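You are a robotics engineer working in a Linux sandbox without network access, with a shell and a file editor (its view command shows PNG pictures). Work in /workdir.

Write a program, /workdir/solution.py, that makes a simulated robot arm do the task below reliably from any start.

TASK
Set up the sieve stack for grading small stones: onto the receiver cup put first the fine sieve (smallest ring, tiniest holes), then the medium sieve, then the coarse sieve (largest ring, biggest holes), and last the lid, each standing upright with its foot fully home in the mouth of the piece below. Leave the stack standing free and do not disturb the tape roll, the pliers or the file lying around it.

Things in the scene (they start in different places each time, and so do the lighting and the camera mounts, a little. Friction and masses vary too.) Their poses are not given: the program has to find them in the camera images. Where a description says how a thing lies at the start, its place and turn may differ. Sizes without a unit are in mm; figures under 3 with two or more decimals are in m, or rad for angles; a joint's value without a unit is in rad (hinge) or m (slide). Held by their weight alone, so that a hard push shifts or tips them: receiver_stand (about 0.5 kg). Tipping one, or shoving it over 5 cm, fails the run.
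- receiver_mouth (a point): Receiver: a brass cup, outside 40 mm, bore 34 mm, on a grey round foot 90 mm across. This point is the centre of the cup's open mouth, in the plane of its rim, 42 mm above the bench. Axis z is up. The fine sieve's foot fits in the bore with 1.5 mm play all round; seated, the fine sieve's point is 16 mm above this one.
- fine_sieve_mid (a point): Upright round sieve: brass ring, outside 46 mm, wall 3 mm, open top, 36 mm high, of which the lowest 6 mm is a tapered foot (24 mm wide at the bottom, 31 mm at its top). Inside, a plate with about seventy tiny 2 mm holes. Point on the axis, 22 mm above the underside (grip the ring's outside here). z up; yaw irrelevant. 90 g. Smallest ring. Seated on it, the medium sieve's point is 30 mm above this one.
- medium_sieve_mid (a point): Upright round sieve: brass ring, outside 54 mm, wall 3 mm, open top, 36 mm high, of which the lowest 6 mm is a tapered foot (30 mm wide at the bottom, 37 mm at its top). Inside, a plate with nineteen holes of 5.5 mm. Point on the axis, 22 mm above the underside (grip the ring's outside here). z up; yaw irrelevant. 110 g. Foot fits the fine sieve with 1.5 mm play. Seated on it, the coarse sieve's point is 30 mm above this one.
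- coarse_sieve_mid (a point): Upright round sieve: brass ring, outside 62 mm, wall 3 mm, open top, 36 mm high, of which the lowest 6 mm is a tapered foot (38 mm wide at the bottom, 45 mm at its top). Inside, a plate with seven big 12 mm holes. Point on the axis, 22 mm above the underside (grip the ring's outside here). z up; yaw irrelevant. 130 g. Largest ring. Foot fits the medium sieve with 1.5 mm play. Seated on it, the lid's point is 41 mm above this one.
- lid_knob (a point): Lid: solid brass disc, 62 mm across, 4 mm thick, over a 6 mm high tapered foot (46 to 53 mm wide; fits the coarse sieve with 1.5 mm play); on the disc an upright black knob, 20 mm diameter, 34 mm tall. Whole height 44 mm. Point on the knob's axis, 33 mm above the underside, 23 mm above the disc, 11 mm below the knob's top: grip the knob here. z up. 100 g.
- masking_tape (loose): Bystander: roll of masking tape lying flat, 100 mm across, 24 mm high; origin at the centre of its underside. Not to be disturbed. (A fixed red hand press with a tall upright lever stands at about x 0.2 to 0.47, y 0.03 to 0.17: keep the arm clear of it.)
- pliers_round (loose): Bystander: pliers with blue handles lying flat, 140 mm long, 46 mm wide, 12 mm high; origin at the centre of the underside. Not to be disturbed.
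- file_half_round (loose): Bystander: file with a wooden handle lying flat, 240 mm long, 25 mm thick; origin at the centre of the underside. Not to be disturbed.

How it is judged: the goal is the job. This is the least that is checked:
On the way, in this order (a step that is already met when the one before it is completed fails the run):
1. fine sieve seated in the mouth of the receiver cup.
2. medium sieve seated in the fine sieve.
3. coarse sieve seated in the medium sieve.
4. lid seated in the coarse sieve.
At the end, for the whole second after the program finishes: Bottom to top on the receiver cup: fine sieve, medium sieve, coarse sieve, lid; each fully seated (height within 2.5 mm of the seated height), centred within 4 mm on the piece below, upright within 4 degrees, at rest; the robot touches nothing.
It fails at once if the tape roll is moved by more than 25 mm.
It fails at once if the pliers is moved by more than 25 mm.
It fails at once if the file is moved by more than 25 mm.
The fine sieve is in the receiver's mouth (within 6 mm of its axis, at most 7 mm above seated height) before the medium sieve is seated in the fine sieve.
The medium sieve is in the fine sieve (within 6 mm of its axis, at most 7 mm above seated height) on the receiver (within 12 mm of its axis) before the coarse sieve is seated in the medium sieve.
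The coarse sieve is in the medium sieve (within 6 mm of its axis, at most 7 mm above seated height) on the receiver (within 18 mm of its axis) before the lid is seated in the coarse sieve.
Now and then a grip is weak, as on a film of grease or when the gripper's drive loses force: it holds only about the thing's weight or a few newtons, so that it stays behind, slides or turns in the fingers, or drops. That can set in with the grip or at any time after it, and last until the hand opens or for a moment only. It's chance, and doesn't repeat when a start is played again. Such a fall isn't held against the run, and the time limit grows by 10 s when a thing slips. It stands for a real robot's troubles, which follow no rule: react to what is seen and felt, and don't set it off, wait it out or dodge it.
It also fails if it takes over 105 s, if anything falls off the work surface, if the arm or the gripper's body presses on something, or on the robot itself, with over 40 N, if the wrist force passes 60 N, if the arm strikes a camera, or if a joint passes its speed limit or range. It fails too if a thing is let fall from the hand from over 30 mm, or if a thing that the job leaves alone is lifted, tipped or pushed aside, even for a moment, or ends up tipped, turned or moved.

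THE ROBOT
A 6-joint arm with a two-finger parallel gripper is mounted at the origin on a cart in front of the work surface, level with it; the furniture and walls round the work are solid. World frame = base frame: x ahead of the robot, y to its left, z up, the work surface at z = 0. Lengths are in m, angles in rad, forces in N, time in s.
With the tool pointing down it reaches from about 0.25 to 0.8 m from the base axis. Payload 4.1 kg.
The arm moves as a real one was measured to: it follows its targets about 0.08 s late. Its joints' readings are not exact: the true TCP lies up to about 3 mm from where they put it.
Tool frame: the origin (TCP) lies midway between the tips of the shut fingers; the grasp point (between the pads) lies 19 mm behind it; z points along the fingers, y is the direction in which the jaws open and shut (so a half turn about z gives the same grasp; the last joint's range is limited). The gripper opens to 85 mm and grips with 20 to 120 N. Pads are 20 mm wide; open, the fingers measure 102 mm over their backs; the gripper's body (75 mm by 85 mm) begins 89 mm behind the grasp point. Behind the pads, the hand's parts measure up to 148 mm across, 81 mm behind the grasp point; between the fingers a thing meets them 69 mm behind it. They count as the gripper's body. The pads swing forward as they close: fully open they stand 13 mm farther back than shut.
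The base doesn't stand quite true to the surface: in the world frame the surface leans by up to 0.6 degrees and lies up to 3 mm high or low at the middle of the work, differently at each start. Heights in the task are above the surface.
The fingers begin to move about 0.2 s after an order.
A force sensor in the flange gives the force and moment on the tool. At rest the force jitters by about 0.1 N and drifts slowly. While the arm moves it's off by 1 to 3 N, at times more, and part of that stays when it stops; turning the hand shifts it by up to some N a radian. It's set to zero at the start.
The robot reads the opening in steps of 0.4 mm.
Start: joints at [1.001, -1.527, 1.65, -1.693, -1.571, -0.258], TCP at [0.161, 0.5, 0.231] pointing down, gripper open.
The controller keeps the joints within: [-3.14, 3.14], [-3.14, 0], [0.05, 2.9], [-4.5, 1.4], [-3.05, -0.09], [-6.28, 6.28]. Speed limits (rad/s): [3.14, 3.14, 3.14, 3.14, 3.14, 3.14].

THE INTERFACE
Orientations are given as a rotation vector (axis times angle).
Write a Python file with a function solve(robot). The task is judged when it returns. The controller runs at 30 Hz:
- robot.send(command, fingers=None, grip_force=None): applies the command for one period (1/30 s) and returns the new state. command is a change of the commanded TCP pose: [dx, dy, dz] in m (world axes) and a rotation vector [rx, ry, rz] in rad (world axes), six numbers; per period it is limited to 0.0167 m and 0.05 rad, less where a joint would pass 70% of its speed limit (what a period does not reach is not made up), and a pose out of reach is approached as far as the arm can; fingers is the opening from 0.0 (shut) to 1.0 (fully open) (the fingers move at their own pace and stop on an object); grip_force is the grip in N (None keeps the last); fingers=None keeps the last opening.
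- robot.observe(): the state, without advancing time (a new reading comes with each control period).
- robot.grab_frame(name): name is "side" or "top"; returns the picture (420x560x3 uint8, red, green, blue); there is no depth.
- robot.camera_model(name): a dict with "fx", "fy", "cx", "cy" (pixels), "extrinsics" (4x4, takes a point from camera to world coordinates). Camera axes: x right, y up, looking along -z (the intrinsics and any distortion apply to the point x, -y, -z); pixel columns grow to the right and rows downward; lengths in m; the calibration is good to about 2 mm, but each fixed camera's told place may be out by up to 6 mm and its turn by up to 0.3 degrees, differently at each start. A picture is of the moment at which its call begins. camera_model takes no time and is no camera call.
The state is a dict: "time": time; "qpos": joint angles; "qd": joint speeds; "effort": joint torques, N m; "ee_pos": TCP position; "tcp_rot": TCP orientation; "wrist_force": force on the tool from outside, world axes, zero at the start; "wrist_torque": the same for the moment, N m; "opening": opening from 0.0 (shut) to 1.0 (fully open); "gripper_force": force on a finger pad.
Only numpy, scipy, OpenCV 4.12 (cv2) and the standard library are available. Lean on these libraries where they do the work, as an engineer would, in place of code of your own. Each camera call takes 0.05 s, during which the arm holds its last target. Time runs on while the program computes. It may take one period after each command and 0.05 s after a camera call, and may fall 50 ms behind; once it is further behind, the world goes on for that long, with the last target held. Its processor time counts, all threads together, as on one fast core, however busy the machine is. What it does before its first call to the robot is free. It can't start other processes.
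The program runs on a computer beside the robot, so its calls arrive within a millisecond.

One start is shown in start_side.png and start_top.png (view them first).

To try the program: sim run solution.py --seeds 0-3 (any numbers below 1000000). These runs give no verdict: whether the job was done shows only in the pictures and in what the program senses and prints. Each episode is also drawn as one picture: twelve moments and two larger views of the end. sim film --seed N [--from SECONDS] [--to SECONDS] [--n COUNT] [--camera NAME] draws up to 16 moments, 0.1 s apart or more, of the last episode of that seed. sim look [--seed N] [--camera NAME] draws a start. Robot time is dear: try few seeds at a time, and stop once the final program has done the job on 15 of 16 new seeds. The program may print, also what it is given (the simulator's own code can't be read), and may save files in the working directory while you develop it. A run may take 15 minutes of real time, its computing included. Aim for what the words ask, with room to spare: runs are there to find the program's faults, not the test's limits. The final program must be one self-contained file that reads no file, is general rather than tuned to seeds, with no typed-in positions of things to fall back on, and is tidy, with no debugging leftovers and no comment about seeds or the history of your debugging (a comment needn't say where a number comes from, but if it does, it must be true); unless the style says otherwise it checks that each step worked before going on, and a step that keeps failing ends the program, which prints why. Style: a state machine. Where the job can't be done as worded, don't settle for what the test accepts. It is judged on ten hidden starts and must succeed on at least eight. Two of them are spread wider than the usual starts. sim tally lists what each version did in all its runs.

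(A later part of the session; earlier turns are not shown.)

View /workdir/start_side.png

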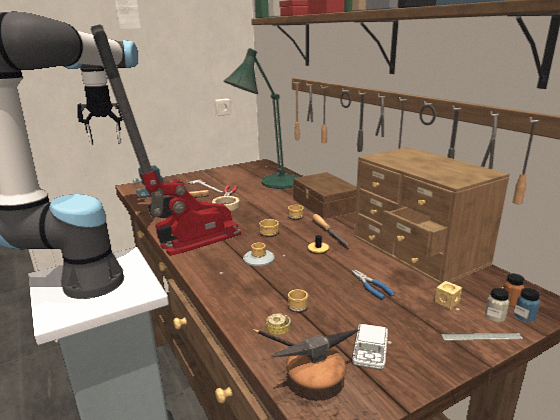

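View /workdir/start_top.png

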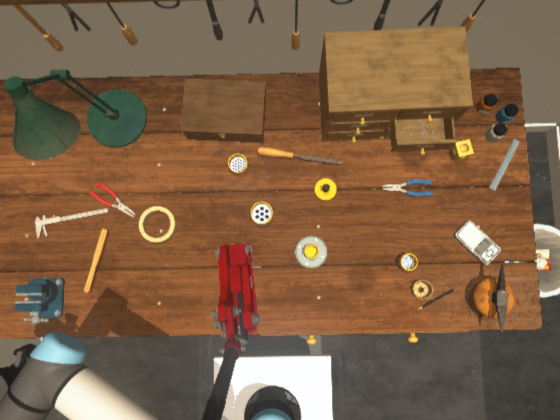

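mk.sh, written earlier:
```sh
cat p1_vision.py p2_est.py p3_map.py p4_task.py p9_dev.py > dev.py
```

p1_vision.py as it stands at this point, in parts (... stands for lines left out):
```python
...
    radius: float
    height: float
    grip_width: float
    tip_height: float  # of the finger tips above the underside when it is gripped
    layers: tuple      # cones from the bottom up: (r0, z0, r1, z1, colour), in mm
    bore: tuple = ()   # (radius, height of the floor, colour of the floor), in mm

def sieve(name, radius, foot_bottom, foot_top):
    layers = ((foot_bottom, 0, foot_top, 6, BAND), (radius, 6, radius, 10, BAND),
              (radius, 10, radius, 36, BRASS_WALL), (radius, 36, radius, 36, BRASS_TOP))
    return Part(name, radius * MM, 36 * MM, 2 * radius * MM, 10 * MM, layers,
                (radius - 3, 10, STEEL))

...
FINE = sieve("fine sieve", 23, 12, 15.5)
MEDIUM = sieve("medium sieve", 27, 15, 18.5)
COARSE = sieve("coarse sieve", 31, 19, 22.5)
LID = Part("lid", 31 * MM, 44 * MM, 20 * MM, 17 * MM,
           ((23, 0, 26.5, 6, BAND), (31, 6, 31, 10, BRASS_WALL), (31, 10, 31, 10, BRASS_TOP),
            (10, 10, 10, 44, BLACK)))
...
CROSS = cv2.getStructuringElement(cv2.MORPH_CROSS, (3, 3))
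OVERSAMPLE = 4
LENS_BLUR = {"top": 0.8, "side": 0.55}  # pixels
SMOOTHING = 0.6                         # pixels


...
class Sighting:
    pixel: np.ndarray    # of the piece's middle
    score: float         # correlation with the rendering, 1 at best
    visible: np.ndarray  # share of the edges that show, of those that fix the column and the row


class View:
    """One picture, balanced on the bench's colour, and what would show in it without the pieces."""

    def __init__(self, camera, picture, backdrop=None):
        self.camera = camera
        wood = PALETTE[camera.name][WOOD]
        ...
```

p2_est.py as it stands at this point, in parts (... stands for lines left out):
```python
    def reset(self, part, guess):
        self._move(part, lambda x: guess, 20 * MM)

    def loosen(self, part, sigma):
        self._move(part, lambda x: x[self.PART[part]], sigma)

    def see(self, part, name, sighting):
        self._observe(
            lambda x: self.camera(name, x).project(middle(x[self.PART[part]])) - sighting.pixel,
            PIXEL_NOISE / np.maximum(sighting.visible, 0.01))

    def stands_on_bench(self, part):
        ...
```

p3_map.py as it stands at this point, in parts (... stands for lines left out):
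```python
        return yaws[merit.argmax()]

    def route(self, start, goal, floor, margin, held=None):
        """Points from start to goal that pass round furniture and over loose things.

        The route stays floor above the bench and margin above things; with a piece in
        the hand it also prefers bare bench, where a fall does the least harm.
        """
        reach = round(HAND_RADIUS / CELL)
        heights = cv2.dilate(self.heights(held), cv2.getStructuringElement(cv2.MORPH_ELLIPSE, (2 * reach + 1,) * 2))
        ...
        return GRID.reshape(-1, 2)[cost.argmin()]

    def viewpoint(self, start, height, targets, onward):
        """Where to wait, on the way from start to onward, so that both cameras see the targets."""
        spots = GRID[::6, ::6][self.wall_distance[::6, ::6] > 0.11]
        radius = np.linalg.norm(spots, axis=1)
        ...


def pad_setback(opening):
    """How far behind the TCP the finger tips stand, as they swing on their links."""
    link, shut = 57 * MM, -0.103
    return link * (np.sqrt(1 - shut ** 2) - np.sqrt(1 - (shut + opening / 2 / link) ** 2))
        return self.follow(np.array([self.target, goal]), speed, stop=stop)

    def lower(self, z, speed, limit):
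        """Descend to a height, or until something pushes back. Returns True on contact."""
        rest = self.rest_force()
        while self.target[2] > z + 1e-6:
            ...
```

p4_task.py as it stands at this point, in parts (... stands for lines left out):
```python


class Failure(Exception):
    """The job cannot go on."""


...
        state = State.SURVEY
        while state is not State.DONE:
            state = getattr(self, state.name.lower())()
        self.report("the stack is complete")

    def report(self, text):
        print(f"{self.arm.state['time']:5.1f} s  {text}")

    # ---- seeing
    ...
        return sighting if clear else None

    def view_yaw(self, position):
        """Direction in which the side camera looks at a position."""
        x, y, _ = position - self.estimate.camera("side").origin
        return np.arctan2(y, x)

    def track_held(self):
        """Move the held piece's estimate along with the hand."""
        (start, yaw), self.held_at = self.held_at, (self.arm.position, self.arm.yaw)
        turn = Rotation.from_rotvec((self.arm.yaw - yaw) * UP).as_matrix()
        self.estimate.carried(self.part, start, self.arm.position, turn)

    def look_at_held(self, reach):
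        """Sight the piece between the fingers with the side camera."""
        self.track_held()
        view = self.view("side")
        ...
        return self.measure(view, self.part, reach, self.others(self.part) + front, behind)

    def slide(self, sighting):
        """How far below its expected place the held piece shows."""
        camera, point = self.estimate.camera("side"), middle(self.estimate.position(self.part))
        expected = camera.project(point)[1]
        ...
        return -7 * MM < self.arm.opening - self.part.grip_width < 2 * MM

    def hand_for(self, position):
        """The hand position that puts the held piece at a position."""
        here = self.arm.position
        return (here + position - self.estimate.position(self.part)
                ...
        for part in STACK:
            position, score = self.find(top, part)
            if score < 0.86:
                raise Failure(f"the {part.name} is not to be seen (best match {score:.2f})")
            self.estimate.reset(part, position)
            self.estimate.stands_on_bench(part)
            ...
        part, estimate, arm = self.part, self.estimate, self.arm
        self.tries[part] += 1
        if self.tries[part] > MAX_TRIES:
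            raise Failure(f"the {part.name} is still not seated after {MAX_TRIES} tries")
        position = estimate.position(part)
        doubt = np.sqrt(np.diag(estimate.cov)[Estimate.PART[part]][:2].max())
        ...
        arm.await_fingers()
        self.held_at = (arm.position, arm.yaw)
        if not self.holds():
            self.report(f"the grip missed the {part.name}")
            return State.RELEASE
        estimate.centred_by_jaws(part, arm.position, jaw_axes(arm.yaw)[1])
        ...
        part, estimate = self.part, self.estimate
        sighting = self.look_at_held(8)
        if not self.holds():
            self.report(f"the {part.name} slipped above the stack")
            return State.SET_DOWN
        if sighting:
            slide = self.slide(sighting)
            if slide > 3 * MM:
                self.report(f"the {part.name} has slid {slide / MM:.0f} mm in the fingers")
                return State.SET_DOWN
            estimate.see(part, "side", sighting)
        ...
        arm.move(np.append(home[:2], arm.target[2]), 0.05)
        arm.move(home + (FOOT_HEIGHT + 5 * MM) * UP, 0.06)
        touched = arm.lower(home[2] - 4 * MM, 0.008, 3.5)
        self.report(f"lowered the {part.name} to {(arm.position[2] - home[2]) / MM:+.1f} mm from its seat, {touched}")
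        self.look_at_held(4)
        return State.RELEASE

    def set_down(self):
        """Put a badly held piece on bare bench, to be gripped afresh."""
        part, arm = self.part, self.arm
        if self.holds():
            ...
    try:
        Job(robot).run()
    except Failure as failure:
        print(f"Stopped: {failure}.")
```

```bash
cd /workdir; python3 - <<'E'
s=open('p1_vision.py').read()
s=s.replace("    tip_height: float  # of the finger tips above the underside when it is gripped\n    layers: tuple      #","    grip_height: float\n    layers: tuple      #")
s=s.replace("2 * radius * MM, 10 * MM, layers","2 * radius * MM, 23 * MM, layers").replace("20 * MM, 17 * MM,","20 * MM, 31 * MM,")
open('p1_vision.py','w').write(s)
s=open('p2_est.py').read()
s=s.replace("PIXEL_NOISE / np.maximum(sighting.visible, 0.01)","PIXEL_NOISE / np.maximum(sighting.visible, 0.001) ** 0.7")
open('p2_est.py','w').write(s)
E
cat > p3_map.py <<'E'


# ---------------------------------------------------------------- the robot's shape
# A pose is (x, y, z, yaw, tilt): the TCP, the direction of the jaws' travel, and how far
# the hand leans from the vertical about that direction.

STROKE = 85 * MM
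PAD_DEPTH = 13 * MM  # a piece's axis crosses the pads this far behind their tips
SHOULDER_HEIGHT, UPPER_ARM, FOREARM = 0.1625, 0.425, 0.3922
UPPER_ARM_OFFSET, WRIST_OFFSET, WRIST_LINK, TOOL_LENGTH = 0.138, 0.1333, 0.0997, 0.308
PAN_LIMIT = -0.82  # a little beyond this base angle the shoulder meets the back of the press
LEVER_SOCKET = np.array([0.204, 0.079, 0.26])
SOCKET_DISTANCE = 77 * MM  # to be kept between the lever's socket and the upper arm's axis


def hand_axes(yaw, tilt):
    """The tool's axes: across the pads, along the jaws' travel and along the fingers."""
    yaw, tilt = np.broadcast_arrays(yaw, tilt)
    jaw = np.stack([np.cos(yaw), np.sin(yaw), np.zeros(yaw.shape)], -1)
    forward = np.sin(tilt)[..., None] * np.cross(UP, jaw) - np.cos(tilt)[..., None] * UP
    return np.cross(jaw, forward), jaw, forward


def make_poses(position, yaw, tilt):
    return np.stack(np.broadcast_arrays(*np.moveaxis(position, -1, 0), yaw, tilt), -1)


def pad_setback(opening):
    """How far behind the TCP the finger tips stand, as they swing on their links."""
    link, shut = 57 * MM, -0.103
    return link * (np.sqrt(1 - shut ** 2) - np.sqrt(1 - (shut + opening / 2 / link) ** 2))


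def grip_pose(part, position, yaw, tilt):
    """The pose in which the hand holds a piece that stands at a position."""
    height = part.grip_height + 10 * MM * np.abs(np.sin(tilt))  # leaning dips a corner of the pads
    forward = hand_axes(yaw, tilt)[2]
    return make_poses(position + height * UP + (PAD_DEPTH + pad_setback(part.grip_width)) * forward, yaw, tilt)


class Posture:
    """Where the arm's links are for an array of poses."""

    def __init__(self, poses):
        self.tcp = poses[..., :3]
        self.axes = hand_axes(poses[..., 3], poses[..., 4])
        self.wrist = self.tcp - TOOL_LENGTH * self.axes[2]
        x, y = self.wrist[..., 0], self.wrist[..., 1]
        self.pan = np.arctan2(y, x) - np.arcsin(WRIST_OFFSET / np.maximum(np.hypot(x, y), WRIST_OFFSET))
        out = hand_axes(self.pan, 0.0)[1]
        self.left = np.cross(UP, out)
        link = np.cross(self.axes[2], self.left)
        link /= np.linalg.norm(link, axis=-1, keepdims=True)
        self.forearm_end = self.wrist - WRIST_LINK * link - WRIST_OFFSET * self.left
        reach, rise = (self.forearm_end * out).sum(-1), self.forearm_end[..., 2] - SHOULDER_HEIGHT
        self.span = np.hypot(reach, rise)
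        bend = (UPPER_ARM ** 2 + self.span ** 2 - FOREARM ** 2) / (2 * UPPER_ARM * self.span)
        lift = (np.arctan2(rise, reach) + np.arccos(np.clip(bend, -1, 1)))[..., None]
        self.upper_arm = np.cos(lift) * out + np.sin(lift) * UP
        self.elbow = SHOULDER_HEIGHT * UP + UPPER_ARM * self.upper_arm

    def intrusion(self):
        """How far the shoulder and upper arm reach into the margin kept from the press."""
        to_socket = LEVER_SOCKET - SHOULDER_HEIGHT * UP - UPPER_ARM_OFFSET * self.left
        distance = np.linalg.norm(np.cross(to_socket, self.upper_arm), axis=-1)
        return np.maximum.reduce([0.2 * (PAN_LIMIT - self.pan), SOCKET_DISTANCE - distance, 0 * distance])

    def spheres(self, opening):
        """Centres and radii of spheres that cover the hand, wrist and forearm."""
        half = opening / 2 / MM
        hand = [(across, side * jaw, back, radius) for side in (-1, 1) for across, jaw, back, radius in (
            (-6, half + 4, 5, 5), (6, half + 4, 5, 5), (-6, half + 4, 25, 5), (6, half + 4, 25, 5),
            (0, half + 8, 50, 12), (0, half + 14, 75, 15), (0, 55, 100, 20), (0, 50, 125, 22))]
        hand += [(0, 0, back, 43) for back in (140, 180, 220, 260, 300, 330)]
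        across, jaw, back, radii = np.array(hand).T * MM
        x, y, z, tcp = (vector[..., None, :] for vector in (*self.axes, self.tcp))
        centres = tcp + across[:, None] * x + jaw[:, None] * y - (back + pad_setback(opening))[:, None] * z
        links = [np.linspace(a, b, count, axis=-2) for a, b, count in (
            (self.forearm_end, self.forearm_end + (WRIST_OFFSET + 0.02) * self.left, 4),
            (self.forearm_end, self.elbow, 7),
            (self.elbow, self.elbow + UPPER_ARM_OFFSET * self.left, 3))]
        centres = np.concatenate([centres, *links], -2)
        return centres, np.pad(radii, (0, centres.shape[-2] - len(radii)), constant_values=55 * MM)


# ---------------------------------------------------------------- free space

CELL = 5 * MM
GRID = np.stack(np.meshgrid(np.arange(0.1, 0.85, CELL), np.arange(-0.65, 0.6, CELL), indexing="ij"), -1)
SEARCH_REGION = (0.22, 0.76, -0.56, 0.45)
FURNITURE = (  # fixed things to keep away from: x0, x1, y0, y1, height
    (0.19, 0.35, 0.03, 0.17, 0.27),    # press, back
    (0.35, 0.47, 0.03, 0.17, 0.15),    # press, front
    (0.73, 0.90, -0.50, -0.14, 0.27),  # chest of drawers
    (0.70, 0.90, -0.49, -0.31, 0.17),  # its open drawer
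    (0.68, 0.70, -0.42, -0.38, 0.15),  # and that drawer's knob
    (0.74, 0.90, 0.00, 0.24, 0.11),    # wooden box
    (0.52, 0.90, 0.40, 0.60, 0.55),    # lamp
    (0.19, 0.45, -0.65, -0.55, 0.15),  # anvil
)
CLUTTER_HEIGHT = 30 * MM
HAND_RADIUS = 50 * MM  # holds the fingers and any piece between them
TILTS = np.radians([0, 10, 20, 30, 40])


def cells(points):
    index = np.round((np.asarray(points)[..., :2] - GRID[0, 0]) / CELL).astype(int)
    index = np.clip(index, 0, np.array(GRID.shape[:2]) - 1)
    return index[..., 0], index[..., 1]


def grid_at(z):
    return np.dstack([GRID, np.full(GRID.shape[:2], z)])


def distance_to(mask):
    return cv2.distanceTransform((~mask).astype(np.uint8), cv2.DIST_L2, 5) * CELL


def arc_length(points):
    return np.append(0.0, np.cumsum(np.linalg.norm(np.diff(points, axis=0), axis=1)))


def along(points, shares):
    """The points at given shares of a polyline's length."""
    lengths = arc_length(points)
    return np.column_stack([np.interp(shares * lengths[-1], lengths, column) for column in points.T])


@dataclass
class Grasp:
    yaw: float
    tilt: float
    turn: float       # of the hand between gripping and seating
    intrusion: float  # into the margin kept from the press, at the worst


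class Space:
    """Heights of what stands on the bench, and the routes and grasps that clear it."""

    def __init__(self, view, estimate):
        self.estimate = estimate
        self.furniture = np.zeros(GRID.shape[:2], np.float32)
        for x0, x1, y0, y1, height in FURNITURE:
            inside = ((GRID >= (x0, y0)) & (GRID <= (x1, y1))).all(-1)
            self.furniture[inside] = np.maximum(self.furniture[inside], height)
        self.wall_distance = distance_to(self.furniture > 0)
        self.intrusion = Posture(make_poses(grid_at(0.05), 0.0, 0.0)).intrusion()

        light = view.picture[..., 1]
        usual = cv2.medianBlur(np.clip(light, 0, 255).astype(np.uint8), 41)
        odd = ((np.linalg.norm(view.seen, axis=-1) > 0.09) | (light > 1.4 * usual)).astype(np.uint8)
        _, labels, stats, _ = cv2.connectedComponentsWithStats(odd)
        odd[stats[labels, cv2.CC_STAT_AREA] < 25] = 0  # grit and grain
        odd[footprint(view.camera, estimate.solids(STACK), odd.shape)] = 0
        pixels = view.camera.project(grid_at(10 * MM)).astype(np.float32)
        covered = cv2.remap(odd.astype(np.float32), pixels, None, cv2.INTER_LINEAR) > 0.1
        self.clutter = CLUTTER_HEIGHT * covered.astype(np.float32)

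    def heights(self, without=()):
        """Height of the loose things in each cell, leaving some pieces out."""
        heights = self.clutter.copy()
        for part in STACK:
            if part not in without:
                position = self.estimate.position(part)
                distance = np.linalg.norm(GRID - position[:2], axis=-1)
                for _, _, radius, top, _ in part.layers:
                    inside = distance < radius * MM + CELL / 2
                    heights[inside] = np.maximum(heights[inside], position[2] + top * MM)
        return heights

    def crowding(self, poses, opening, without):
        """A cost for each pose that grows as the robot comes close to things."""
        posture = Posture(poses)
        centres, radii = posture.spheres(opening)
        heights = np.ceil(np.maximum(self.heights(without), self.furniture) / (10 * MM))
        index, gap = cells(centres), np.inf
        for level in np.unique(heights)[1:]:
            above = np.maximum(centres[..., 2] - level * 10 * MM, 0)
            gap = np.minimum(gap, np.hypot(distance_to(heights >= level)[index], above))
        short = np.maximum(15 * MM + 1.2 * radii - gap, 0).max(-1)
        stretched = np.maximum(posture.span - 0.76, 0)
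        return short * (1 + short / (10 * MM)) + 10 * (posture.intrusion() + stretched)

    def plan_grasp(self, part, opening, route, pick_yaw, seat_yaw):
        """The grasp, and the turn along the route, with the most room and the least lean.

        Other things being equal, the jaws lie along pick_yaw at first and seat_yaw at the end.
        """
        count = 48
        yaws = np.linspace(0, 2 * np.pi, count, endpoint=False)
        shares = np.linspace(0, 1, 11)
        start, end = self.estimate.position(part), self.estimate.seat(part)
        stack = STACK[:STACK.index(part) + 1]
        on_stack = np.linalg.norm((start - end)[:2]) < part.radius
        steps = np.arange(-count // 2, count // 2 + 1)
        passed = (np.arange(count)[:, None, None] + np.round(steps[:, None] * shares).astype(int)) % count
        best_cost, best = np.inf, None
        for tilt in TILTS:
            lean_cost = 25 * MM * tilt
            if lean_cost > best_cost:
                break
            pick = self.crowding(grip_pose(part, start, yaws, tilt), opening, stack if on_stack else (part,))
            pick += 3 * MM * np.abs(np.sin(yaws - pick_yaw))
            seat = self.crowding(grip_pose(part, end, yaws, tilt), part.grip_width + RELEASE_GAP, stack)
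            seat += 2 * MM * np.abs(np.sin(yaws - seat_yaw))
            poses = grip_pose(part, along(route, shares)[:, None], yaws, tilt)
            way = self.crowding(poses, part.grip_width, (part,))[np.arange(len(shares)), passed].max(-1)
            cost = pick[:, None] + way + seat[passed[..., -1]] + 0.05 * MM * np.abs(steps) + lean_cost
            if cost.min() < best_cost:
                best_cost, (i, k) = cost.min(), np.unravel_index(cost.argmin(), cost.shape)
                intrusion = Posture(poses[np.arange(len(shares)), passed[i, k]]).intrusion().max()
                best = Grasp(yaws[i], tilt, steps[k] * yaws[1], intrusion)
        return best

    def route(self, start, goal, floor, margin, held=None):
        """Points from start to goal that pass round furniture and over loose things.

        The route stays floor above the bench and margin above things; with a piece in
        the hand it also prefers bare bench, where a fall does the least harm.
        """
        reach = round(HAND_RADIUS / CELL)
        disc = cv2.getStructuringElement(cv2.MORPH_ELLIPSE, (2 * reach + 1,) * 2)
        heights = cv2.dilate(self.heights((held,)), disc)
        cost = 1 + 1000 * np.maximum(0.11 - self.wall_distance, 0) ** 1.5 + 1000 * (self.wall_distance < 40 * MM)
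        cost += 1500 * self.intrusion + 100 * (np.linalg.norm(GRID, axis=-1) < 0.33)
        if held:
            cost += 3 * cv2.GaussianBlur((heights > 0).astype(np.float32), (0, 0), 2)
        track = cheapest_track(cost, start, goal)
        below = heights[cells(track)]
        needed = np.where(below > 0, below + margin, floor + self.estimate.bench(start))
        needed[[0, -1]] = np.maximum(needed[[0, -1]], (start[2], goal[2]))
        lengths = arc_length(track)
        apart = np.abs(lengths[:, None] - lengths)
        slope = 1.5 if held else 0.6
        z = (needed - slope * np.maximum(apart - 2 * CELL, 0)).max(1)
        return np.vstack([start, np.column_stack([track, z]), goal])

    def bare_spot(self, part, pose):
        """The nearest place where the hand, turned as it is, can put a piece down."""
        near = self.estimate.position(part)
        free = np.minimum(distance_to(self.heights((part,)) > 0), self.wall_distance - 40 * MM)
        cost = np.linalg.norm(GRID - near[:2], axis=-1) + 20 * np.maximum(part.radius + 20 * MM - free, 0)
        radius = np.linalg.norm(GRID, axis=-1)
        cost += (radius < 0.36) | (radius > 0.74)
        spots = grid_at(0.0).reshape(-1, 3)[np.argsort(cost, axis=None)[:1500]]
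        poses = grip_pose(part, spots, *pose[3:])
        spot = spots[(cost[cells(spots)] + 10 * self.crowding(poses, part.grip_width + RELEASE_GAP, (part,))).argmin()]
        return spot + self.estimate.bench(spot) * UP

    def viewpoint(self, start, height, targets, onward):
        """Where to wait, on the way from start to onward, so that both cameras see the targets."""
        spots = grid_at(height)[::6, ::6][((self.wall_distance > 0.11) & (self.intrusion == 0))[::6, ::6]]
        radius = np.linalg.norm(spots[:, :2], axis=1)
        spots = spots[(radius > 0.38) & (radius < 0.7) & (spots[:, 0] > 0.28) & (np.abs(spots[:, 1]) < 0.4)]
        centres, radii = Posture(make_poses(spots, 0.0, 0.0)).spheres(STROKE)
        cost = np.linalg.norm(spots - start, axis=1) + 0.7 * np.linalg.norm(spots - onward, axis=1)
        for name, weight in (("top", 30), ("side", 10)):
            for target in targets:
                ray = self.estimate.camera(name).origin - target
                gap = np.linalg.norm(np.cross(centres - target, ray / np.linalg.norm(ray)), axis=-1) - radii
                cost += weight * np.maximum(60 * MM - gap.min(1), 0)
        return spots[cost.argmin()]


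def cheapest_track(cost, start, goal):
    """A smooth track in the plane between two points, given the cost of crossing each cell."""
    cost = cost[::2, ::2]
    ids = np.arange(cost.size).reshape(cost.shape)
    edges = []
    for dx, dy in ((1, 0), (0, 1), (1, 1), (1, -1), (2, 1), (2, -1), (1, 2), (1, -2)):
        a = ids[2:-2, 2:-2].ravel()
        b = a + dx * cost.shape[1] + dy
        edges.append((a, b, (cost.flat[a] + cost.flat[b]) * np.hypot(dx, dy)))
    a, b, weight = (np.concatenate(column) for column in zip(*edges))
    source, node = (ids[tuple(i // 2 for i in cells(point))] for point in (goal, start))
    graph = sparse.csr_matrix((weight, (a, b)), shape=(cost.size,) * 2)
    _, towards = dijkstra(graph, directed=False, indices=source, return_predecessors=True)
    nodes = GRID[::2, ::2].reshape(-1, 2)
    track = [start[:2]]
    while (node := towards[node]) >= 0 and node != source:
        track.append(nodes[node])
    track = np.array(track + [goal[:2]])
    track = along(track, np.linspace(0, 1, int(arc_length(track)[-1] / CELL) + 2))
    padded = np.pad(track, ((16, 16), (0, 0)), "reflect", reflect_type="odd")
    return ndimage.gaussian_filter1d(padded, 4, axis=0)[16:-16]


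# ---------------------------------------------------------------- the arm

RATE = 30
GRIP_FORCE = 40.0
RELEASE_GAP = 14 * MM
TURN_SPEED = 1.1
ACCELERATION = 0.8
YAW_RANGE = (-4.5, 3.2)  # keeps the last joint within its limits


def orientation(pose):
    return Rotation.from_matrix(np.column_stack(hand_axes(*pose[3:])))


class Arm:
    """Moves the hand from pose to pose and reports what it feels."""

    def __init__(self, robot):
        self.robot = robot
        self.state = robot.observe()
        jaw = self.axes[:, 1]
        self.pose = np.array([*self.position, np.arctan2(jaw[1], jaw[0]), 0.0])  # as commanded

    @property
    def position(self):
        return np.array(self.state["ee_pos"])

    @property
    def axes(self):
        return Rotation.from_rotvec(self.state["tcp_rot"]).as_matrix()

    @property
    def opening(self):
        return self.state["opening"] * STROKE

    @property
    def force(self):
        return np.array(self.state["wrist_force"])

    def step(self, pose):
        turn = (orientation(pose) * orientation(self.pose).inv()).as_rotvec()
        self.state = self.robot.send(np.append(pose[:3] - self.pose[:3], turn))
        self.pose = pose

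    def step_to(self, position):
        self.step(np.append(position, self.pose[3:]))

    def wait(self, seconds=0.13):
        for _ in range(round(seconds * RATE)):
            self.step(self.pose)

    def nearest_angles(self, grasp):
        """Yaw and tilt of the same grasp, reached with the least turn of the last joint."""
        options = [(grasp.yaw + k * np.pi, grasp.tilt * (-1) ** k) for k in range(-4, 2)]
        low, high = YAW_RANGE
        options = [option for option in options if low < option[0] < high and low < option[0] + grasp.turn < high]
        return np.array(min(options, key=lambda option: abs(option[0] - self.pose[3])))

    def follow(self, poses, speed, stop=None):
        """Move smoothly through poses. Returns False if stop() ended the move early."""
        lengths = arc_length(poses[:, :3])
        turns = arc_length(poses[:, 3:])
        cruise = max(lengths[-1] / speed, turns[-1] / TURN_SPEED, np.sqrt(lengths[-1] / ACCELERATION), 1 / RATE)
        ramp = max(1.5 * lengths[-1] / cruise / ACCELERATION, 0.3 * turns[-1] / cruise, 0.15)
        progress = np.cumsum(np.convolve(np.ones(int(np.ceil(cruise * RATE))), np.hanning(round(ramp * RATE) + 2)))
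        progress = np.pad(progress / progress[-1], 2, "edge")
        marks = lengths + 0.01 * turns
        samples = np.column_stack([np.interp(progress * marks[-1], marks, column) for column in poses.T])
        samples = ndimage.gaussian_filter1d(samples, 1.5, axis=0, mode="nearest")
        samples[-1] = poses[-1]
        for pose in samples:
            last_step = pose - self.pose
            self.step(pose)
            if stop and stop():
                for share in np.linspace(1, 0, int(np.linalg.norm(last_step[:3]) / (2 * MM)) + 2)[1:-1]:
                    self.step(self.pose + share * last_step)
                self.wait()
                return False
        self.wait()
        return True

    def move(self, position, speed):
        self.follow(np.array([self.pose, np.append(position, self.pose[3:])]), speed)

    def rise(self, height, speed):
        self.move(self.pose[:3] + height * UP, speed)

    def lower(self, z, speed, limit):
        """Descend to a height, or until something pushes back. Returns True on contact."""
        forces = []
        for _ in range(4):
            self.step(self.pose)
            forces.append(self.force[2])
        limit += np.mean(forces)
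        while self.pose[2] > z + 1e-6:
            self.step_to(self.pose[:3] - min(speed / RATE, self.pose[2] - z) * UP)
            if self.force[2] > limit:
                self.step_to(np.append(self.pose[:2], self.position[2]))
                self.wait()
                return True
        self.wait()
        return self.force[2] > limit

    def order_fingers(self, opening):
        self.state = self.robot.send(np.zeros(6), fingers=min(opening / STROKE, 1.0), grip_force=GRIP_FORCE)

    def await_fingers(self):
        self.wait(0.3)
        seen = []
        while len(seen) < 4 or (np.ptp(seen[-4:]) > 0.5 * MM and len(seen) < 2 * RATE):
            self.step(self.pose)
            seen.append(self.opening)

    def fingers(self):
        """The corners of the two fingers."""
        half, back = self.opening / 2, pad_setback(self.opening)
        return [self.position + np.array([(across, side * (half + jaw), -back - length)
                                          for across in (-11 * MM, 11 * MM) for jaw in (1 * MM, 9 * MM)
                                          for length in (0, 80 * MM)]) @ self.axes.T for side in (-1, 1)]
E
cat > p4_task.py <<'E'


# ---------------------------------------------------------------- the task

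HOVER = FOOT_HEIGHT + 25 * MM  # above its seat, where a held piece is sighted before it goes in
CARRY_HEIGHT = 14 * MM         # of a piece's underside above bare bench
CLEAR_MATCH = 0.86
MAX_TRIES = 5


class State(Enum):
    SURVEY = auto()
    PICK = auto()
    CARRY = auto()
    ALIGN = auto()
    SEAT = auto()
    SET_DOWN = auto()
    RELEASE = auto()
    INSPECT = auto()
    SEARCH = auto()
    DONE = auto()


class Failure(Exception):
    """The job cannot go on."""


class Job:
    def __init__(self, robot):
        self.robot = robot
        self.arm = Arm(robot)
        self.home = self.arm.position
        self.estimate = Estimate({name: robot.camera_model(name) for name in Estimate.CAMERA})
        self.space = None
        self.backdrops = {}
        self.level = 1  # index in STACK of the piece being worked on
        self.tries = dict.fromkeys(STACK, 0)
        self.grasp = None
        self.held_at = None    # the hand's position and axes when the held piece was last tracked
        self.faltered = False  # whether the grip has been weak at any time since it closed

    @property
    def part(self):
        return STACK[self.level]

    def run(self):
        state = State.SURVEY
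        while state is not State.DONE:
            state = getattr(self, state.name.lower())()
        self.report("the stack is complete")

    def report(self, text):
        print(f"{self.arm.state['time']:5.1f} s  {text}")

    # ---- seeing

    def view(self, name):
        return View(self.estimate.camera(name), self.robot.grab_frame(name), self.backdrops.get(name))

    def others(self, part):
        return self.estimate.solids(other for other in STACK if other is not part)

    def view_yaw(self, position):
        """Direction in which the side camera looks at a position."""
        x, y, _ = position - self.estimate.camera("side").origin
        return np.arctan2(y, x)

    def locate(self, top, part, least_score, hiding=()):
        """Search the bench for an upright piece and take in where it stands. Returns False if unseen."""
        best = None
        for position in top.candidates(part, SEARCH_REGION, 8):
            sighting = top.fit(part, position, hiding=hiding)
            if sighting.score > least_score and sighting.visible.min() > 0.5:
                best, least_score = top.camera.lift(sighting.pixel, middle(position)[2]) * (1, 1, 0), sighting.score
        if best is None:
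            return False
        self.estimate.reset(part, best)
        self.estimate.stands_on_bench(part)
        self.estimate.see(part, "top", top.fit(part, best, hiding=hiding))
        return True

    def measure(self, view, part, reach, hiding=(), attached=()):
        """Fit a piece within reach pixels of its estimated position."""
        camera = view.camera = self.estimate.camera(view.camera.name)
        position = self.estimate.position(part)
        rough = view.fit(part, position, reach, hiding, attached)
        depth = (middle(position) - camera.origin) @ camera.axes[:, 2]
        step = camera.axes[:, :2] @ ((rough.pixel - camera.project(middle(position))) * depth / camera.focal)
        sighting = view.fit(part, position + step, 1, hiding, [(points + step, surface) for points, surface in attached])
        DEBUG(self, view, part, sighting, sighting.pixel - camera.project(middle(position)))
        return sighting

    def look_at_held(self, reach):
        """Sight the piece between the fingers with the side camera."""
        self.track_held()
        part = self.part
        position = self.estimate.position(part)
        away = hand_axes(self.view_yaw(position), 0.0)[1]
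        hiding, behind = self.others(part), []
        for finger, side in zip(self.arm.fingers(), (-1, 1)):
            covers = part is LID or side * self.arm.axes[:, 1] @ away < -0.15
            (hiding if covers else behind).append((finger + self.estimate.arm_error(position), STEEL))
        return self.measure(self.view("side"), part, reach, hiding, behind)

    def slide(self, sighting):
        """How far below its expected place the held piece shows."""
        camera, point = self.estimate.camera("side"), middle(self.estimate.position(self.part))
        expected = camera.project(point)[1]
        return MM * (sighting.pixel[1] - expected) / (camera.project(point - MM * UP)[1] - expected)

    def seat_error(self, part, top, side):
        """How far a piece on the stack is from its seat; None if it is not there."""
        estimate, level = self.estimate, STACK.index(part)
        estimate.reset(part, estimate.seat(part))
        sighting = self.measure(top, part, 6, attached=estimate.solids(STACK[1:level]))
        uncovered = self.measure(top, STACK[level - 1], 2, attached=estimate.solids(STACK[1:level - 1]))
        if sighting.score < max(0.75, uncovered.score):
            return None
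        estimate.see(part, "top", sighting)
        sighting = self.measure(side, part, 5, self.others(part))
        if sighting.clear:
            estimate.see(part, "side", sighting)
        return estimate.position(part) - estimate.seat(part)

    # ---- feeling and moving

    def holds(self):
        return -7 * MM < self.arm.opening - self.part.grip_width < 2 * MM

    def grip_is_weak(self):
        weak = self.arm.state["gripper_force"] < 0.8 * GRIP_FORCE
        self.faltered |= weak
        return weak

    def track_held(self):
        """Move the held piece's estimate along with the hand."""
        (start, axes), self.held_at = self.held_at, (self.arm.position, self.arm.axes)
        self.estimate.carried(self.part, start, self.arm.position, self.arm.axes @ axes.T)

    def hand_for(self, position):
        """The hand position that puts the held piece at a position."""
        here = self.arm.position
        return (here + position - self.estimate.position(self.part)
                + self.estimate.arm_error(here) - self.estimate.arm_error(position))

    def travel(self, goal):
        """Take the empty hand to a pose."""
        start = self.arm.pose
        route = self.space.route(start[:3], goal[:3], 70 * MM, 35 * MM)
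        lengths = arc_length(route)
        shares = (lengths / lengths[-1])[:, None] if lengths[-1] > 0 else np.linspace(0, 1, len(route))[:, None]
        self.arm.follow(np.hstack([route, start[3:] + shares * (goal - start)[3:]]), 0.35)

    def carry_route(self, start, goal):
        return self.space.route(start, goal, CARRY_HEIGHT, 20 * MM, self.part)

    def take_to(self, goal, turn, give_up=lambda: False):
        """Carry the held piece to a position. Returns False if the move had to be cut short."""
        self.track_held()
        start, pose, rest = self.estimate.position(self.part), self.arm.pose, self.arm.force
        shares = np.linspace(0, 1, 200)
        offsets = Rotation.from_rotvec(np.outer(turn * shares, UP)).apply(pose[:3] - start)
        poses = make_poses(along(self.carry_route(start, goal), shares) + offsets, pose[3] + turn * shares, pose[4])
        arrived = self.arm.follow(
            poses, 0.22, lambda: give_up() or not self.holds() or np.linalg.norm(self.arm.force - rest) > 15)
        self.track_held()
        return arrived

    # ---- states

    def survey(self):
        """Find the five pieces and map the bench."""
        top, side = self.view("top"), self.view("side")
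        for i, part in enumerate(STACK):
            if not self.locate(top, part, CLEAR_MATCH, self.estimate.solids(STACK[:i])):
                raise Failure(f"the {part.name} is not to be seen")
        reach = 8
        for part in sorted(STACK, key=lambda part: self.estimate.position(part)[1]):
            sighting = self.measure(side, part, reach, self.others(part))
            if sighting.clear:
                self.estimate.see(part, "side", sighting)
                reach = 3
        for view in (top, side):
            view.camera = self.estimate.camera(view.camera.name)
            self.backdrops[view.camera.name] = view.without(self.estimate.solids(STACK[1:]))
        self.space = Space(top, self.estimate)
        return State.PICK

    def pick(self):
        """Grip the piece where it stands."""
        part, estimate, arm = self.part, self.estimate, self.arm
        self.tries[part] += 1
        if self.tries[part] > MAX_TRIES:
            raise Failure(f"the {part.name} is still not seated after {MAX_TRIES} tries")
        position, seat = estimate.position(part), estimate.seat(part)
        doubt = np.sqrt(np.diag(estimate.cov)[Estimate.PART[part]][:2].max())
        opening = min(part.grip_width + 2 * (5 * MM + 3 * doubt), STROKE)
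        # The jaws fix the piece along their travel. Gripped across the side camera's line of
        # sight and seated along it, the piece shows that camera all that remains unknown.
        route = self.carry_route(position + CARRY_HEIGHT * UP, seat + HOVER * UP)
        self.grasp = self.space.plan_grasp(part, opening, route, self.view_yaw(position) + np.pi / 2, self.view_yaw(seat))
        if self.grasp.intrusion > 10 * MM:
            raise Failure(f"the {part.name} cannot be stacked without the arm touching the press")
        grip = grip_pose(part, position - estimate.arm_error(position), *arm.nearest_angles(self.grasp))
        above = grip + self.lift_off() * np.append(UP, (0, 0))

        arm.order_fingers(opening)
        self.travel(above)
        if arm.lower(grip[2], 0.035, 7.0):
            self.report(f"the fingers met something at the {part.name}")
            arm.move(above[:3], 0.1)
            return State.INSPECT
        arm.order_fingers(0.0)
        arm.await_fingers()
        self.held_at, self.faltered = (arm.position, arm.axes), False
        if not self.holds():
            self.report(f"the grip missed the {part.name}")
            return State.RELEASE
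        estimate.centred_by_jaws(part, arm.position, arm.axes[:, 1])
        sighting = self.look_at_held(5)
        if sighting.clear:
            estimate.see(part, "side", sighting)
        self.report(f"gripped the {part.name} (hand leaning {np.degrees(self.grasp.tilt):.0f} degrees)")
        return State.CARRY

    def lift_off(self):
        """The rise that takes the open fingers clear of the piece."""
        return self.part.height - self.part.grip_height + PAD_DEPTH + 15 * MM

    def carry(self):
        """Lift the piece, check that it came along, and take it above the stack."""
        part, arm = self.part, self.arm
        arm.rise(CARRY_HEIGHT, 0.08)
        sighting = self.look_at_held(7)
        if not self.holds() or self.grip_is_weak() or (sighting.clear and self.slide(sighting) > 4 * MM):
            self.report(f"the grip on the {part.name} failed on lifting")
            return State.SET_DOWN
        seat = self.estimate.seat(part)

        def weak_and_far():
            return self.grip_is_weak() and np.linalg.norm((arm.position - seat)[:2]) > 0.12

        if not self.take_to(seat + HOVER * UP, self.grasp.turn, weak_and_far):
            self.report(f"the {part.name} slipped or met something on the way")
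            return State.SET_DOWN
        return State.ALIGN

    def align(self):
        """Measure where the piece now hangs, so that it goes in centred."""
        part, estimate = self.part, self.estimate
        sighting = self.look_at_held(9)
        self.grip_is_weak()
        if not self.holds() or (self.faltered and not sighting.clear):
            self.report(f"the {part.name} slipped above the stack")
            return State.SET_DOWN
        if sighting.clear:
            slide = self.slide(sighting)
            if self.faltered or slide > 3 * MM:
                self.report(f"the {part.name} has slid {slide / MM:.0f} mm in the fingers")
                estimate.slipped(part, self.arm.axes[:, 1])
            estimate.see(part, "side", sighting)
        return State.SEAT

    def seat(self):
        """Lower the piece into the mouth until it touches home."""
        part, arm = self.part, self.arm
        home = self.hand_for(self.estimate.seat(part))
        approach = min(home[2] + FOOT_HEIGHT + 4 * MM, arm.pose[2])
        arm.move(np.append(home[:2], arm.pose[2]), 0.05)
        arm.move(np.append(home[:2], approach), 0.06)
        touched = arm.lower(home[2] - 4 * MM, 0.008, 3.5)
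        self.track_held()
        self.report(f"lowered the {part.name} to {(arm.position[2] - home[2]) / MM:+.1f} mm from its seat, "
                    f"{'with' if touched else 'without'} a firm touch")
        return State.RELEASE

    def set_down(self):
        """Put a badly held piece on bare bench, to be gripped afresh."""
        part, arm, estimate = self.part, self.arm, self.estimate
        self.track_held()
        if self.holds():
            spot = self.space.bare_spot(part, arm.pose)
            position = estimate.position(part)
            if np.linalg.norm((position - spot)[:2]) > CELL or position[2] > spot[2] + 2 * CARRY_HEIGHT:
                self.take_to(spot + min(position[2] - spot[2], 2 * CARRY_HEIGHT) * UP, 0.0)
        if self.holds():
            arm.lower(self.hand_for(spot)[2] - 2 * MM, 0.015, 3.5)
            self.track_held()
        return State.RELEASE

    def release(self):
        """Open the fingers, unless they have lost the piece, and back off."""
        part, arm = self.part, self.arm
        if arm.opening > 3 * MM:
            arm.order_fingers(max(part.grip_width, arm.opening) + RELEASE_GAP)
            arm.await_fingers()
        arm.rise(self.lift_off(), 0.1)
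        return State.INSPECT

    def inspect(self):
        """Step aside and check with both cameras whether the piece is seated."""
        part, estimate, arm = self.part, self.estimate, self.arm
        seat = estimate.seat(part)
        onward = estimate.position(STACK[min(self.level + 1, len(STACK) - 1)])
        spot = self.space.viewpoint(arm.position, seat[2] + 80 * MM, [middle(seat), middle(estimate.position(part))], onward)
        self.travel(make_poses(spot, arm.pose[3], 0.0))
        error = self.seat_error(part, self.view("top"), self.view("side"))
        if error is None:
            return State.SEARCH
        if not self.accept(part, error):
            return State.PICK
        if part is LID:
            return State.DONE
        self.level += 1
        return State.PICK

    def accept(self, part, error):
        off_centre = np.hypot(*error[:2])
        seated = off_centre < 3 * MM and abs(error[2]) < 2.5 * MM
        self.report(f"the {part.name} is {'seated' if seated else 'askew'}: "
                    f"{off_centre / MM:.1f} mm off centre, {error[2] / MM:+.1f} mm in height")
        if seated:
            self.estimate.is_seated(part)
        return seated

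    def search(self):
        """Find a piece that is not on the stack, and whatever it knocked out of place."""
        for _ in range(2):
            top, side = self.view("top"), self.view("side")
            if self.locate(top, self.part, 0.8, self.others(self.part)):
                break
            self.travel(make_poses(self.home, self.arm.pose[3], 0.0))
        else:
            raise Failure(f"the {self.part.name} is not standing upright anywhere in view")
        self.report(f"found the {self.part.name} on the bench")
        return State.PICK


def solve(robot):
    try:
        Job(robot).run()
    except Failure as failure:
        print(f"Stopped: {failure}.")
E
python3 - <<'E'
s=open('p1_vision.py').read()
s=s.replace("""fix the column and the row

""","""fix the column and the row

    @property
    def clear(self):
        return self.score > CLEAR_MATCH and self.visible.max() > 0.4

""").replace("SMOOTHING = 0.6 ","CLEAR_MATCH = 0.86\nSMOOTHING = 0.6 ")
open('p1_vision.py','w').write(s)
s=open('p4_task.py').read().replace("CLEAR_MATCH = 0.86\n","");open('p4_task.py','w').write(s)
s=open('p2_est.py').read()
s=s.replace("""    def loosen(self, part, sigma):
        self._move(part, lambda x: x[self.PART[part]], sigma)
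""","""    def slipped(self, part, jaw_axis):
        \"\"\"The piece may have slid down the pads, and a little across them.\"\"\"
        block, across = self.PART[part], 3 * MM * np.cross(UP, jaw_axis)
        self.cov[block, block] += np.outer(across, across) + (10 * MM) ** 2 * np.outer(UP, UP)
""")
open('p2_est.py','w').write(s)
E
sh mk.sh; cat > t6.py <<'E'
# kinematic rehearsal on random layouts
from dev import *
import dev,time,sys,io,contextlib,geo
dev.DEBUG=lambda *a:None
L=pickle.load(open('data/r93460.pkl','rb'))['log'][::50]
from scipy.spatial.transform import Rotation as Ro
class F:
    def __init__(s,d):s.d=d;s.st=dict(d['state']);s.path=[];s.w=None
    def observe(s):return s.st
    def camera_model(s,n):return s.d[n+'_m']
    def grab_frame(s,n):return s.d[n][0]
    def send(s,c,fingers=None,grip_force=None):
        assert np.linalg.norm(c[:3])<.0167 and np.linalg.norm(c[3:])<.05,c
        st=s.st=dict(s.st);st['ee_pos']=st['ee_pos']+c[:3];st['tcp_rot']=(Ro.from_rotvec(c[3:])*Ro.from_rotvec(st['tcp_rot'])).as_rotvec();st['time']+=1/30
        if fingers is not None: st['opening']=fingers if fingers>0 else (s.job.part.grip_width-.002)/.085
        st['gripper_force']=41;s.path.append(s.job.arm.pose);return st
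class J(Job):
    def look_at_held(s,r): s.track_held();return Sighting(None,0,np.zeros(2))
    def view(s,n): return super().view(n) if s.space is None else None
    def seat_error(s,p,*a): return np.zeros(3)
    def report(s,t):pass
    def carry(s): s.gs.append((round(np.degrees(s.grasp.tilt)),round(np.degrees(s.grasp.turn))));return super().carry()
rng=np.random.default_rng(int(sys.argv[1]))
for k in range(int(sys.argv[2])):
    f=F(pickle.load(open(f'data/s{k%12}.pkl','rb')));j=f.job=J(f);j.gs=[];j.survey();e=j.estimate
    if sys.argv[1]!='0':
        P=[];free=np.minimum(distance_to(j.space.clutter>0),j.space.wall_distance)
        for p in STACK:
            while True:
                q=np.array([rng.uniform(.32,.70),rng.uniform(-.43,.28),0])
                if .42<np.hypot(*q[:2])<.77 and free[cells(q)]>p.radius+.012 and j.space.wall_distance[cells(q)]>.045 and all(np.linalg.norm(q-o)>r+p.radius+.012 for o,r in P):break
            P.append((q,p.radius));e.x[e.PART[p]]=q+e.bench(q)*UP
    lay=np.array([e.position(p)[:2] for p in STACK]).ravel();st=State.PICK;t=time.time();worst=(1,)
    try:
        while st is not State.DONE:
            n=len(f.path);name=st.name;part=j.part;H=np.maximum(j.space.heights(STACK[:j.level+1] if name in('SEAT','RELEASE') else (part,)),j.space.furniture);st=getattr(j,name.lower())()
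            if len(f.path)>n:
                c,r=Posture(np.array(f.path[n:])).spheres(part.grip_width+.014);g=np.inf
                for l in np.unique(H)[1:]: g=np.minimum(g,np.hypot(distance_to(H>=l)[cells(c)],np.maximum(c[...,2]-l,0)))
                g=g-r
                if g.min()<worst[0]: worst=(round(g.min(),3),name,part.name,int(g.min(0).argmin()))
    except Failure as x: print('FAIL',x)
    if not f.path: continue
    po=Posture(np.array(f.path));print(k,lay,j.gs,'pan %.3f intr %.1f'%(po.pan.min(),po.intrusion().max()*1e3),worst[0],worst[1:],'T %.0f'%f.st['time'])
E
python3 t6.py 0 12 > o0 & python3 t6.py 1 14 >o1 & python3 t6.py 2 14 >o2 & python3 t6.py 3 14 > o3; wait; cat o0 o1 o2 o3
```

```text
0 [ 0.53  0.19  0.64 -0.27  0.59 -0.14  0.44 -0.2   0.55 -0.37] [(20, -135), (0, -75), (0, -82), (30, -127)] pan -0.709 intr 2.1 0.015 ('CARRY', 'fine sieve', 9) T 60
1 [ 0.66  0.04  0.63 -0.33  0.45 -0.31  0.52 -0.2   0.53  0.18] [(30, 142), (10, -90), (0, -90), (0, 82)] pan -0.768 intr 7.5 0.012 ('PICK', 'fine sieve', 21) T 58
2 [ 0.4  -0.21  0.66  0.1   0.63 -0.18  0.41 -0.38  0.65 -0.08] [(0, -75), (0, -75), (20, -82), (0, -75)] pan -0.816 intr 0.0 0.02 ('PICK', 'fine sieve', 14) T 57
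3 [ 0.62 -0.19  0.67 -0.09  0.5  -0.38  0.58  0.12  0.49 -0.19] [(0, 68), (20, 37), (0, 82), (0, 82)] pan -0.791 intr 1.4 0.01 ('CARRY', 'medium sieve', 8) T 53
4 [ 0.45 -0.14  0.57  0.06  0.59 -0.29  0.56 -0.06  0.59 -0.2 ] [(0, -90), (20, -112), (0, 90), (0, -82)] pan -0.636 intr 3.4 0.028 ('CARRY', 'coarse sieve', 9) T 54
5 [ 0.36 -0.26  0.44 -0.2   0.61 -0.11  0.57  0.26  0.65 -0.19] [(10, -15), (10, -37), (10, -7), (10, 172)] pan -0.826 intr 1.2 0.017 ('CARRY', 'coarse sieve', 0) T 57
6 [ 0.34 -0.27  0.56 -0.03  0.61  0.11  0.6  -0.26  0.64 -0.14] [(20, -60), (20, -60), (20, -68), (20, 127)] pan -0.818 intr 0.0 0.012 ('PICK', 'fine sieve', 21) T 57
7 [ 0.59 -0.08  0.66 -0.19  0.67  0.1   0.49 -0.29  0.42 -0.09] [(10, -45), (0, -60), (0, -82), (10, 82)] pan -0.773 intr 0.0 0.02 ('PICK', 'medium sieve', 14) T 53
8 [ 0.44 -0.31  0.57 -0.04  0.55  0.1   0.64 -0.32  0.39 -0.2 ] [(10, -75), (10, -75), (30, 0), (10, -82)] pan -0.813 intr 8.4 0.016 ('CARRY', 'coarse sieve', 1) T 55
9 [ 0.44 -0.2   0.64 -0.26  0.51 -0.29  0.68 -0.11  0.59  0.2 ] [(20, 45), (0, -82), (10, 75), (0, 82)] pan -0.751 intr 0.0 0.017 ('CARRY', 'coarse sieve', 8) T 57
10 [ 0.59 -0.28  0.6   0.13  0.6  -0.04  0.38 -0.23  0.45 -0.08] [(10, 82), (0, 82), (10, 75), (10, -97)] pan -0.851 intr 6.1 0.033 ('CARRY', 'fine sieve', 9) T 54
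11 [ 0.43 -0.07  0.51 -0.33  0.42 -0.35  0.5   0.2   0.51 -0.18] [(10, -97), (20, -82), (10, 90), (0, -82)] pan -0.788 intr 0.0 0.015 ('PICK', 'coarse sieve', 9) T 56
0 [ 0.37  0.24  0.44 -0.13  0.63 -0.14  0.53 -0.41  0.61 -0.05] [(10, -15), (0, 75), (20, -127), (0, -60)] pan -0.831 intr 6.0 0.016 ('RELEASE', 'lid', 14) T 64
1 [ 0.44 -0.11  0.4  -0.24  0.69  0.08  0.53 -0.23  0.38  0.26] [(10, -82), (0, -37), (0, -60), (20, -60)] pan -0.771 intr 0.0 0.02 ('CARRY', 'coarse sieve', 9) T 56
2 [ 0.52 -0.35  0.55  0.22  0.55 -0.25  0.64 -0.07  0.51  0.1 ] [(10, 52), (10, 82), (0, -60), (10, 112)] pan -0.813 intr 0.0 0.02 ('CARRY', 'lid', 6) T 57
3 [ 0.58  0.13  0.39 -0.37  0.65 -0.09  0.63  0.25  0.46 -0.21] [(20, -60), (0, 90), (0, -90), (0, 90)] pan -0.821 intr 0.2 0.016 ('PICK', 'medium sieve', 14) T 57
4 [ 0.47 -0.43  0.42 -0.13  0.57 -0.12  0.63 -0.19  0.53 -0.29] [(30, 52), (20, -7), (20, -135), (20, 22)] pan -0.820 intr 0.3 -0.003 ('PICK', 'fine sieve', 21) T 55
5 [ 0.42 -0.38  0.46 -0.13  0.57 -0.11  0.54  0.17  0.36 -0.29] [(20, 0), (20, -37), (20, -52), (20, -52)] pan -0.823 intr 0.6 0.02 ('PICK', 'fine sieve', 21) T 56
6 [ 0.43 -0.21  0.44 -0.02  0.69  0.12  0.58 -0.07  0.4  -0.34] [(20, 75), (0, -22), (0, 90), (20, -75)] pan -0.777 intr 0.0 0.021 ('CARRY', 'medium sieve', 0) T 56
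7 [ 0.52 -0.32  0.52 -0.21  0.4   0.27  0.61 -0.17  0.46 -0.07] [(10, 82), (20, 105), (0, -90), (10, -97)] pan -0.790 intr 0.0 0.013 ('CARRY', 'medium sieve', 8) T 58
8 [ 0.6  -0.12  0.4   0.21  0.64  0.    0.46 -0.09  0.37 -0.27] [(20, -120), (0, -52), (10, 75), (10, 82)] pan -0.856 intr 7.1 0.015 ('CARRY', 'fine sieve', 8) T 53
9 [ 0.53 -0.15  0.65  0.09  0.62 -0.25  0.35  0.25  0.53  0.12] [(0, 90), (10, 45), (30, -22), (10, -68)] pan -0.764 intr 0.0 0.017 ('CARRY', 'coarse sieve', 16) T 56
10 [ 0.52  0.    0.33 -0.3   0.38  0.25  0.42 -0.33  0.49  0.25] [(20, -90), (20, -68), (10, -75), (0, 82)] pan -0.826 intr 1.2 0.02 ('CARRY', 'fine sieve', 9) T 59
11 [ 0.58  0.17  0.42 -0.24  0.43 -0.36  0.6   0.03  0.4  -0.14] [(0, -82), (20, -75), (0, -60), (0, 82)] pan -0.803 intr 0.0 0.025 ('CARRY', 'coarse sieve', 9) T 57
12 [ 0.44 -0.41  0.36  0.25  0.61 -0.19  0.36 -0.35  0.56  0.01] [(30, 82), (20, 7), (30, 15), (20, 0)] pan -0.826 intr 1.1 0.02 ('CARRY', 'fine sieve', 14) T 56
13 [ 0.62  0.22  0.57  0.06  0.34  0.25  0.34 -0.31  0.43 -0.04] [(0, -82), (30, 75), (20, -75), (10, 15)] pan -0.820 intr 0.0 0.022 ('CARRY', 'lid', 6) T 57
0 [ 0.42 -0.22  0.55  0.09  0.39 -0.39  0.53 -0.32  0.45 -0.07] [(0, -82), (30, 90), (20, -105), (10, 82)] pan -0.819 intr 0.5 0.016 ('CARRY', 'medium sieve', 0) T 57
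1 [ 0.66  0.12  0.44  0.23  0.58  0.17  0.52 -0.01  0.66  0.01] [(20, -97), (0, 45), (10, 75), (0, -90)] pan -0.383 intr 0.0 0.017 ('CARRY', 'coarse sieve', 8) T 52
2 [ 0.58 -0.19  0.52 -0.28  0.66  0.16  0.47  0.26  0.39 -0.3 ] [(0, 82), (0, -75), (10, 75), (20, 82)] pan -0.856 intr 7.2 0.021 ('CARRY', 'medium sieve', 6) T 57
3 [ 0.61 -0.02  0.69 -0.11  0.44 -0.4   0.47 -0.17  0.52 -0.43] [(10, -22), (30, 22), (0, 90), (20, 37)] pan -0.838 intr 4.8 0.019 ('PICK', 'medium sieve', 1) T 55
4 [ 0.38 -0.28  0.49 -0.22  0.55 -0.23  0.67  0.25  0.53  0.12] [(10, 15), (10, -22), (10, 172), (10, -7)] pan -0.823 intr 0.7 0.013 ('PICK', 'fine sieve', 11) T 58
5 [ 0.34 -0.3   0.66  0.19  0.56 -0.16  0.63 -0.04  0.53 -0.22] [(20, 135), (20, -45), (20, -45), (20, -45)] pan -0.827 intr 1.4 0.025 ('PICK', 'fine sieve', 14) T 55
6 [ 0.4  -0.25  0.36  0.26  0.68 -0.26  0.56 -0.17  0.5  -0.01] [(20, -60), (30, 0), (10, -82), (10, 75)] pan -0.812 intr 2.1 0.01 ('CARRY', 'medium sieve', 1) T 57
7 [ 0.66 -0.26  0.42 -0.13  0.52  0.05  0.51  0.22  0.6   0.2 ] [(20, -120), (10, 120), (10, 90), (10, 75)] pan -0.807 intr 0.0 0.015 ('CARRY', 'coarse sieve', 1) T 58
8 [ 0.36 -0.29  0.62  0.09  0.67 -0.24  0.59 -0.26  0.43 -0.08] [(20, -60), (20, -165), (20, -68), (20, 112)] pan -0.816 intr 2.3 0.003 ('PICK', 'fine sieve', 21) T 56
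9 [ 0.66 -0.26  0.5  -0.18  0.55 -0.23  0.42 -0.42  0.66  0.25] [(20, -37), (10, 82), (30, 60), (10, -97)] pan -0.858 intr 7.5 0.02 ('CARRY', 'fine sieve', 9) T 56
10 [ 0.38 -0.32  0.7   0.25  0.55 -0.12  0.38 -0.18  0.51 -0.26] [(20, 150), (20, -60), (20, -45), (20, -52)] pan -0.824 intr 0.8 0.015 ('CARRY', 'fine sieve', 9) T 53
11 [ 0.52 -0.13  0.57  0.23  0.4   0.24  0.55 -0.32  0.42 -0.32] [(0, 60), (20, -68), (20, 52), (10, -90)] pan -0.819 intr 0.0 0.013 ('CARRY', 'coarse sieve', 8) T 55
12 [ 0.39 -0.21  0.63 -0.11  0.43 -0.13  0.44 -0.3   0.6  -0.3 ] [(0, -75), (0, -82), (10, -105), (20, -112)] pan -0.808 intr 2.8 0.023 ('PICK', 'coarse sieve', 6) T 55
13 [ 0.43 -0.39  0.62  0.16  0.42 -0.12  0.43  0.24  0.6  -0.35] [(20, 15), (20, 0), (20, 0), (30, -15)] pan -0.819 intr 5.4 -0.006 ('PICK', 'fine sieve', 21) T 58
0 [ 0.35 -0.26  0.62 -0.02  0.5  -0.32  0.6  -0.35  0.47 -0.06] [(20, -68), (20, -60), (30, -142), (20, 112)] pan -0.814 intr 7.1 0.011 ('PICK', 'fine sieve', 21) T 58
1 [ 0.6   0.25  0.43 -0.21  0.66 -0.01  0.46 -0.37  0.58  0.15] [(0, -82), (0, -82), (20, -90), (0, -82)] pan -0.742 intr 0.0 0.014 ('CARRY', 'coarse sieve', 9) T 58
2 [ 0.64 -0.15  0.5  -0.33  0.59 -0.22  0.53 -0.15  0.69  0.01] [(10, 75), (0, 82), (0, -90), (0, -68)] pan -0.719 intr 0.0 0.021 ('CARRY', 'medium sieve', 1) T 54
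3 [ 0.35 -0.29  0.58 -0.17  0.54  0.05  0.57 -0.06  0.53 -0.29] [(20, -45), (20, -52), (20, -52), (20, -37)] pan -0.820 intr 0.1 0.017 ('CARRY', 'lid', 9) T 55
4 [ 0.51 -0.34  0.5  -0.05  0.61 -0.15  0.45 -0.18  0.53  0.22] [(10, -105), (0, -90), (0, 82), (0, 75)] pan -0.813 intr 0.0 0.03 ('PICK', 'medium sieve', 9) T 56
5 [ 0.53  0.1   0.68  0.17  0.6   0.15  0.63 -0.25  0.5  -0.19] [(0, -45), (0, -82), (20, 68), (0, -82)] pan -0.606 intr 0.0 0.02 ('PICK', 'fine sieve', 14) T 54
6 [ 0.54 -0.36  0.49 -0.15  0.45 -0.29  0.67 -0.26  0.38 -0.23] [(20, 82), (10, 75), (30, 0), (10, 75)] pan -0.848 intr 5.6 0.015 ('CARRY', 'coarse sieve', 8) T 53
7 [ 0.45 -0.27  0.52  0.24  0.57  0.2   0.59 -0.21  0.53  0.04] [(0, 30), (0, 82), (0, -82), (0, -60)] pan -0.801 intr 0.0 0.017 ('CARRY', 'fine sieve', 8) T 58
8 [ 0.53 -0.03  0.57 -0.2   0.62 -0.09  0.65  0.02  0.65  0.25] [(0, -82), (0, 90), (0, -45), (0, -90)] pan -0.642 intr 0.0 0.02 ('CARRY', 'coarse sieve', 9) T 54
9 [ 0.42 -0.16  0.57 -0.32  0.49 -0.03  0.66  0.2   0.66 -0.29] [(20, -112), (10, 68), (0, -68), (30, 30)] pan -0.808 intr 2.0 0.02 ('PICK', 'coarse sieve', 14) T 55
10 [ 0.6  -0.11  0.56  0.04  0.51 -0.19  0.49  0.22  0.39 -0.32] [(0, 82), (0, 82), (10, 75), (20, 82)] pan -0.777 intr 0.0 0.03 ('CARRY', 'fine sieve', 6) T 54
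11 [ 0.42 -0.29  0.55 -0.09  0.63 -0.28  0.63  0.14  0.67  0.22] [(10, -75), (30, 22), (10, -75), (10, 120)] pan -0.815 intr 0.0 0.021 ('PICK', 'lid', 14) T 57
12 [ 0.44 -0.33  0.47 -0.07  0.64  0.1   0.34 -0.28  0.65 -0.08] [(10, 120), (10, -60), (20, -68), (10, -52)] pan -0.821 intr 0.2 0.024 ('PICK', 'coarse sieve', 6) T 55
13 [ 0.57  0.12  0.53 -0.27  0.39  0.28  0.65 -0.27  0.45 -0.1 ] [(0, -75), (20, -68), (30, -142), (0, 82)] pan -0.696 intr 0.7 0.016 ('PICK', 'coarse sieve', 3) T 58
```

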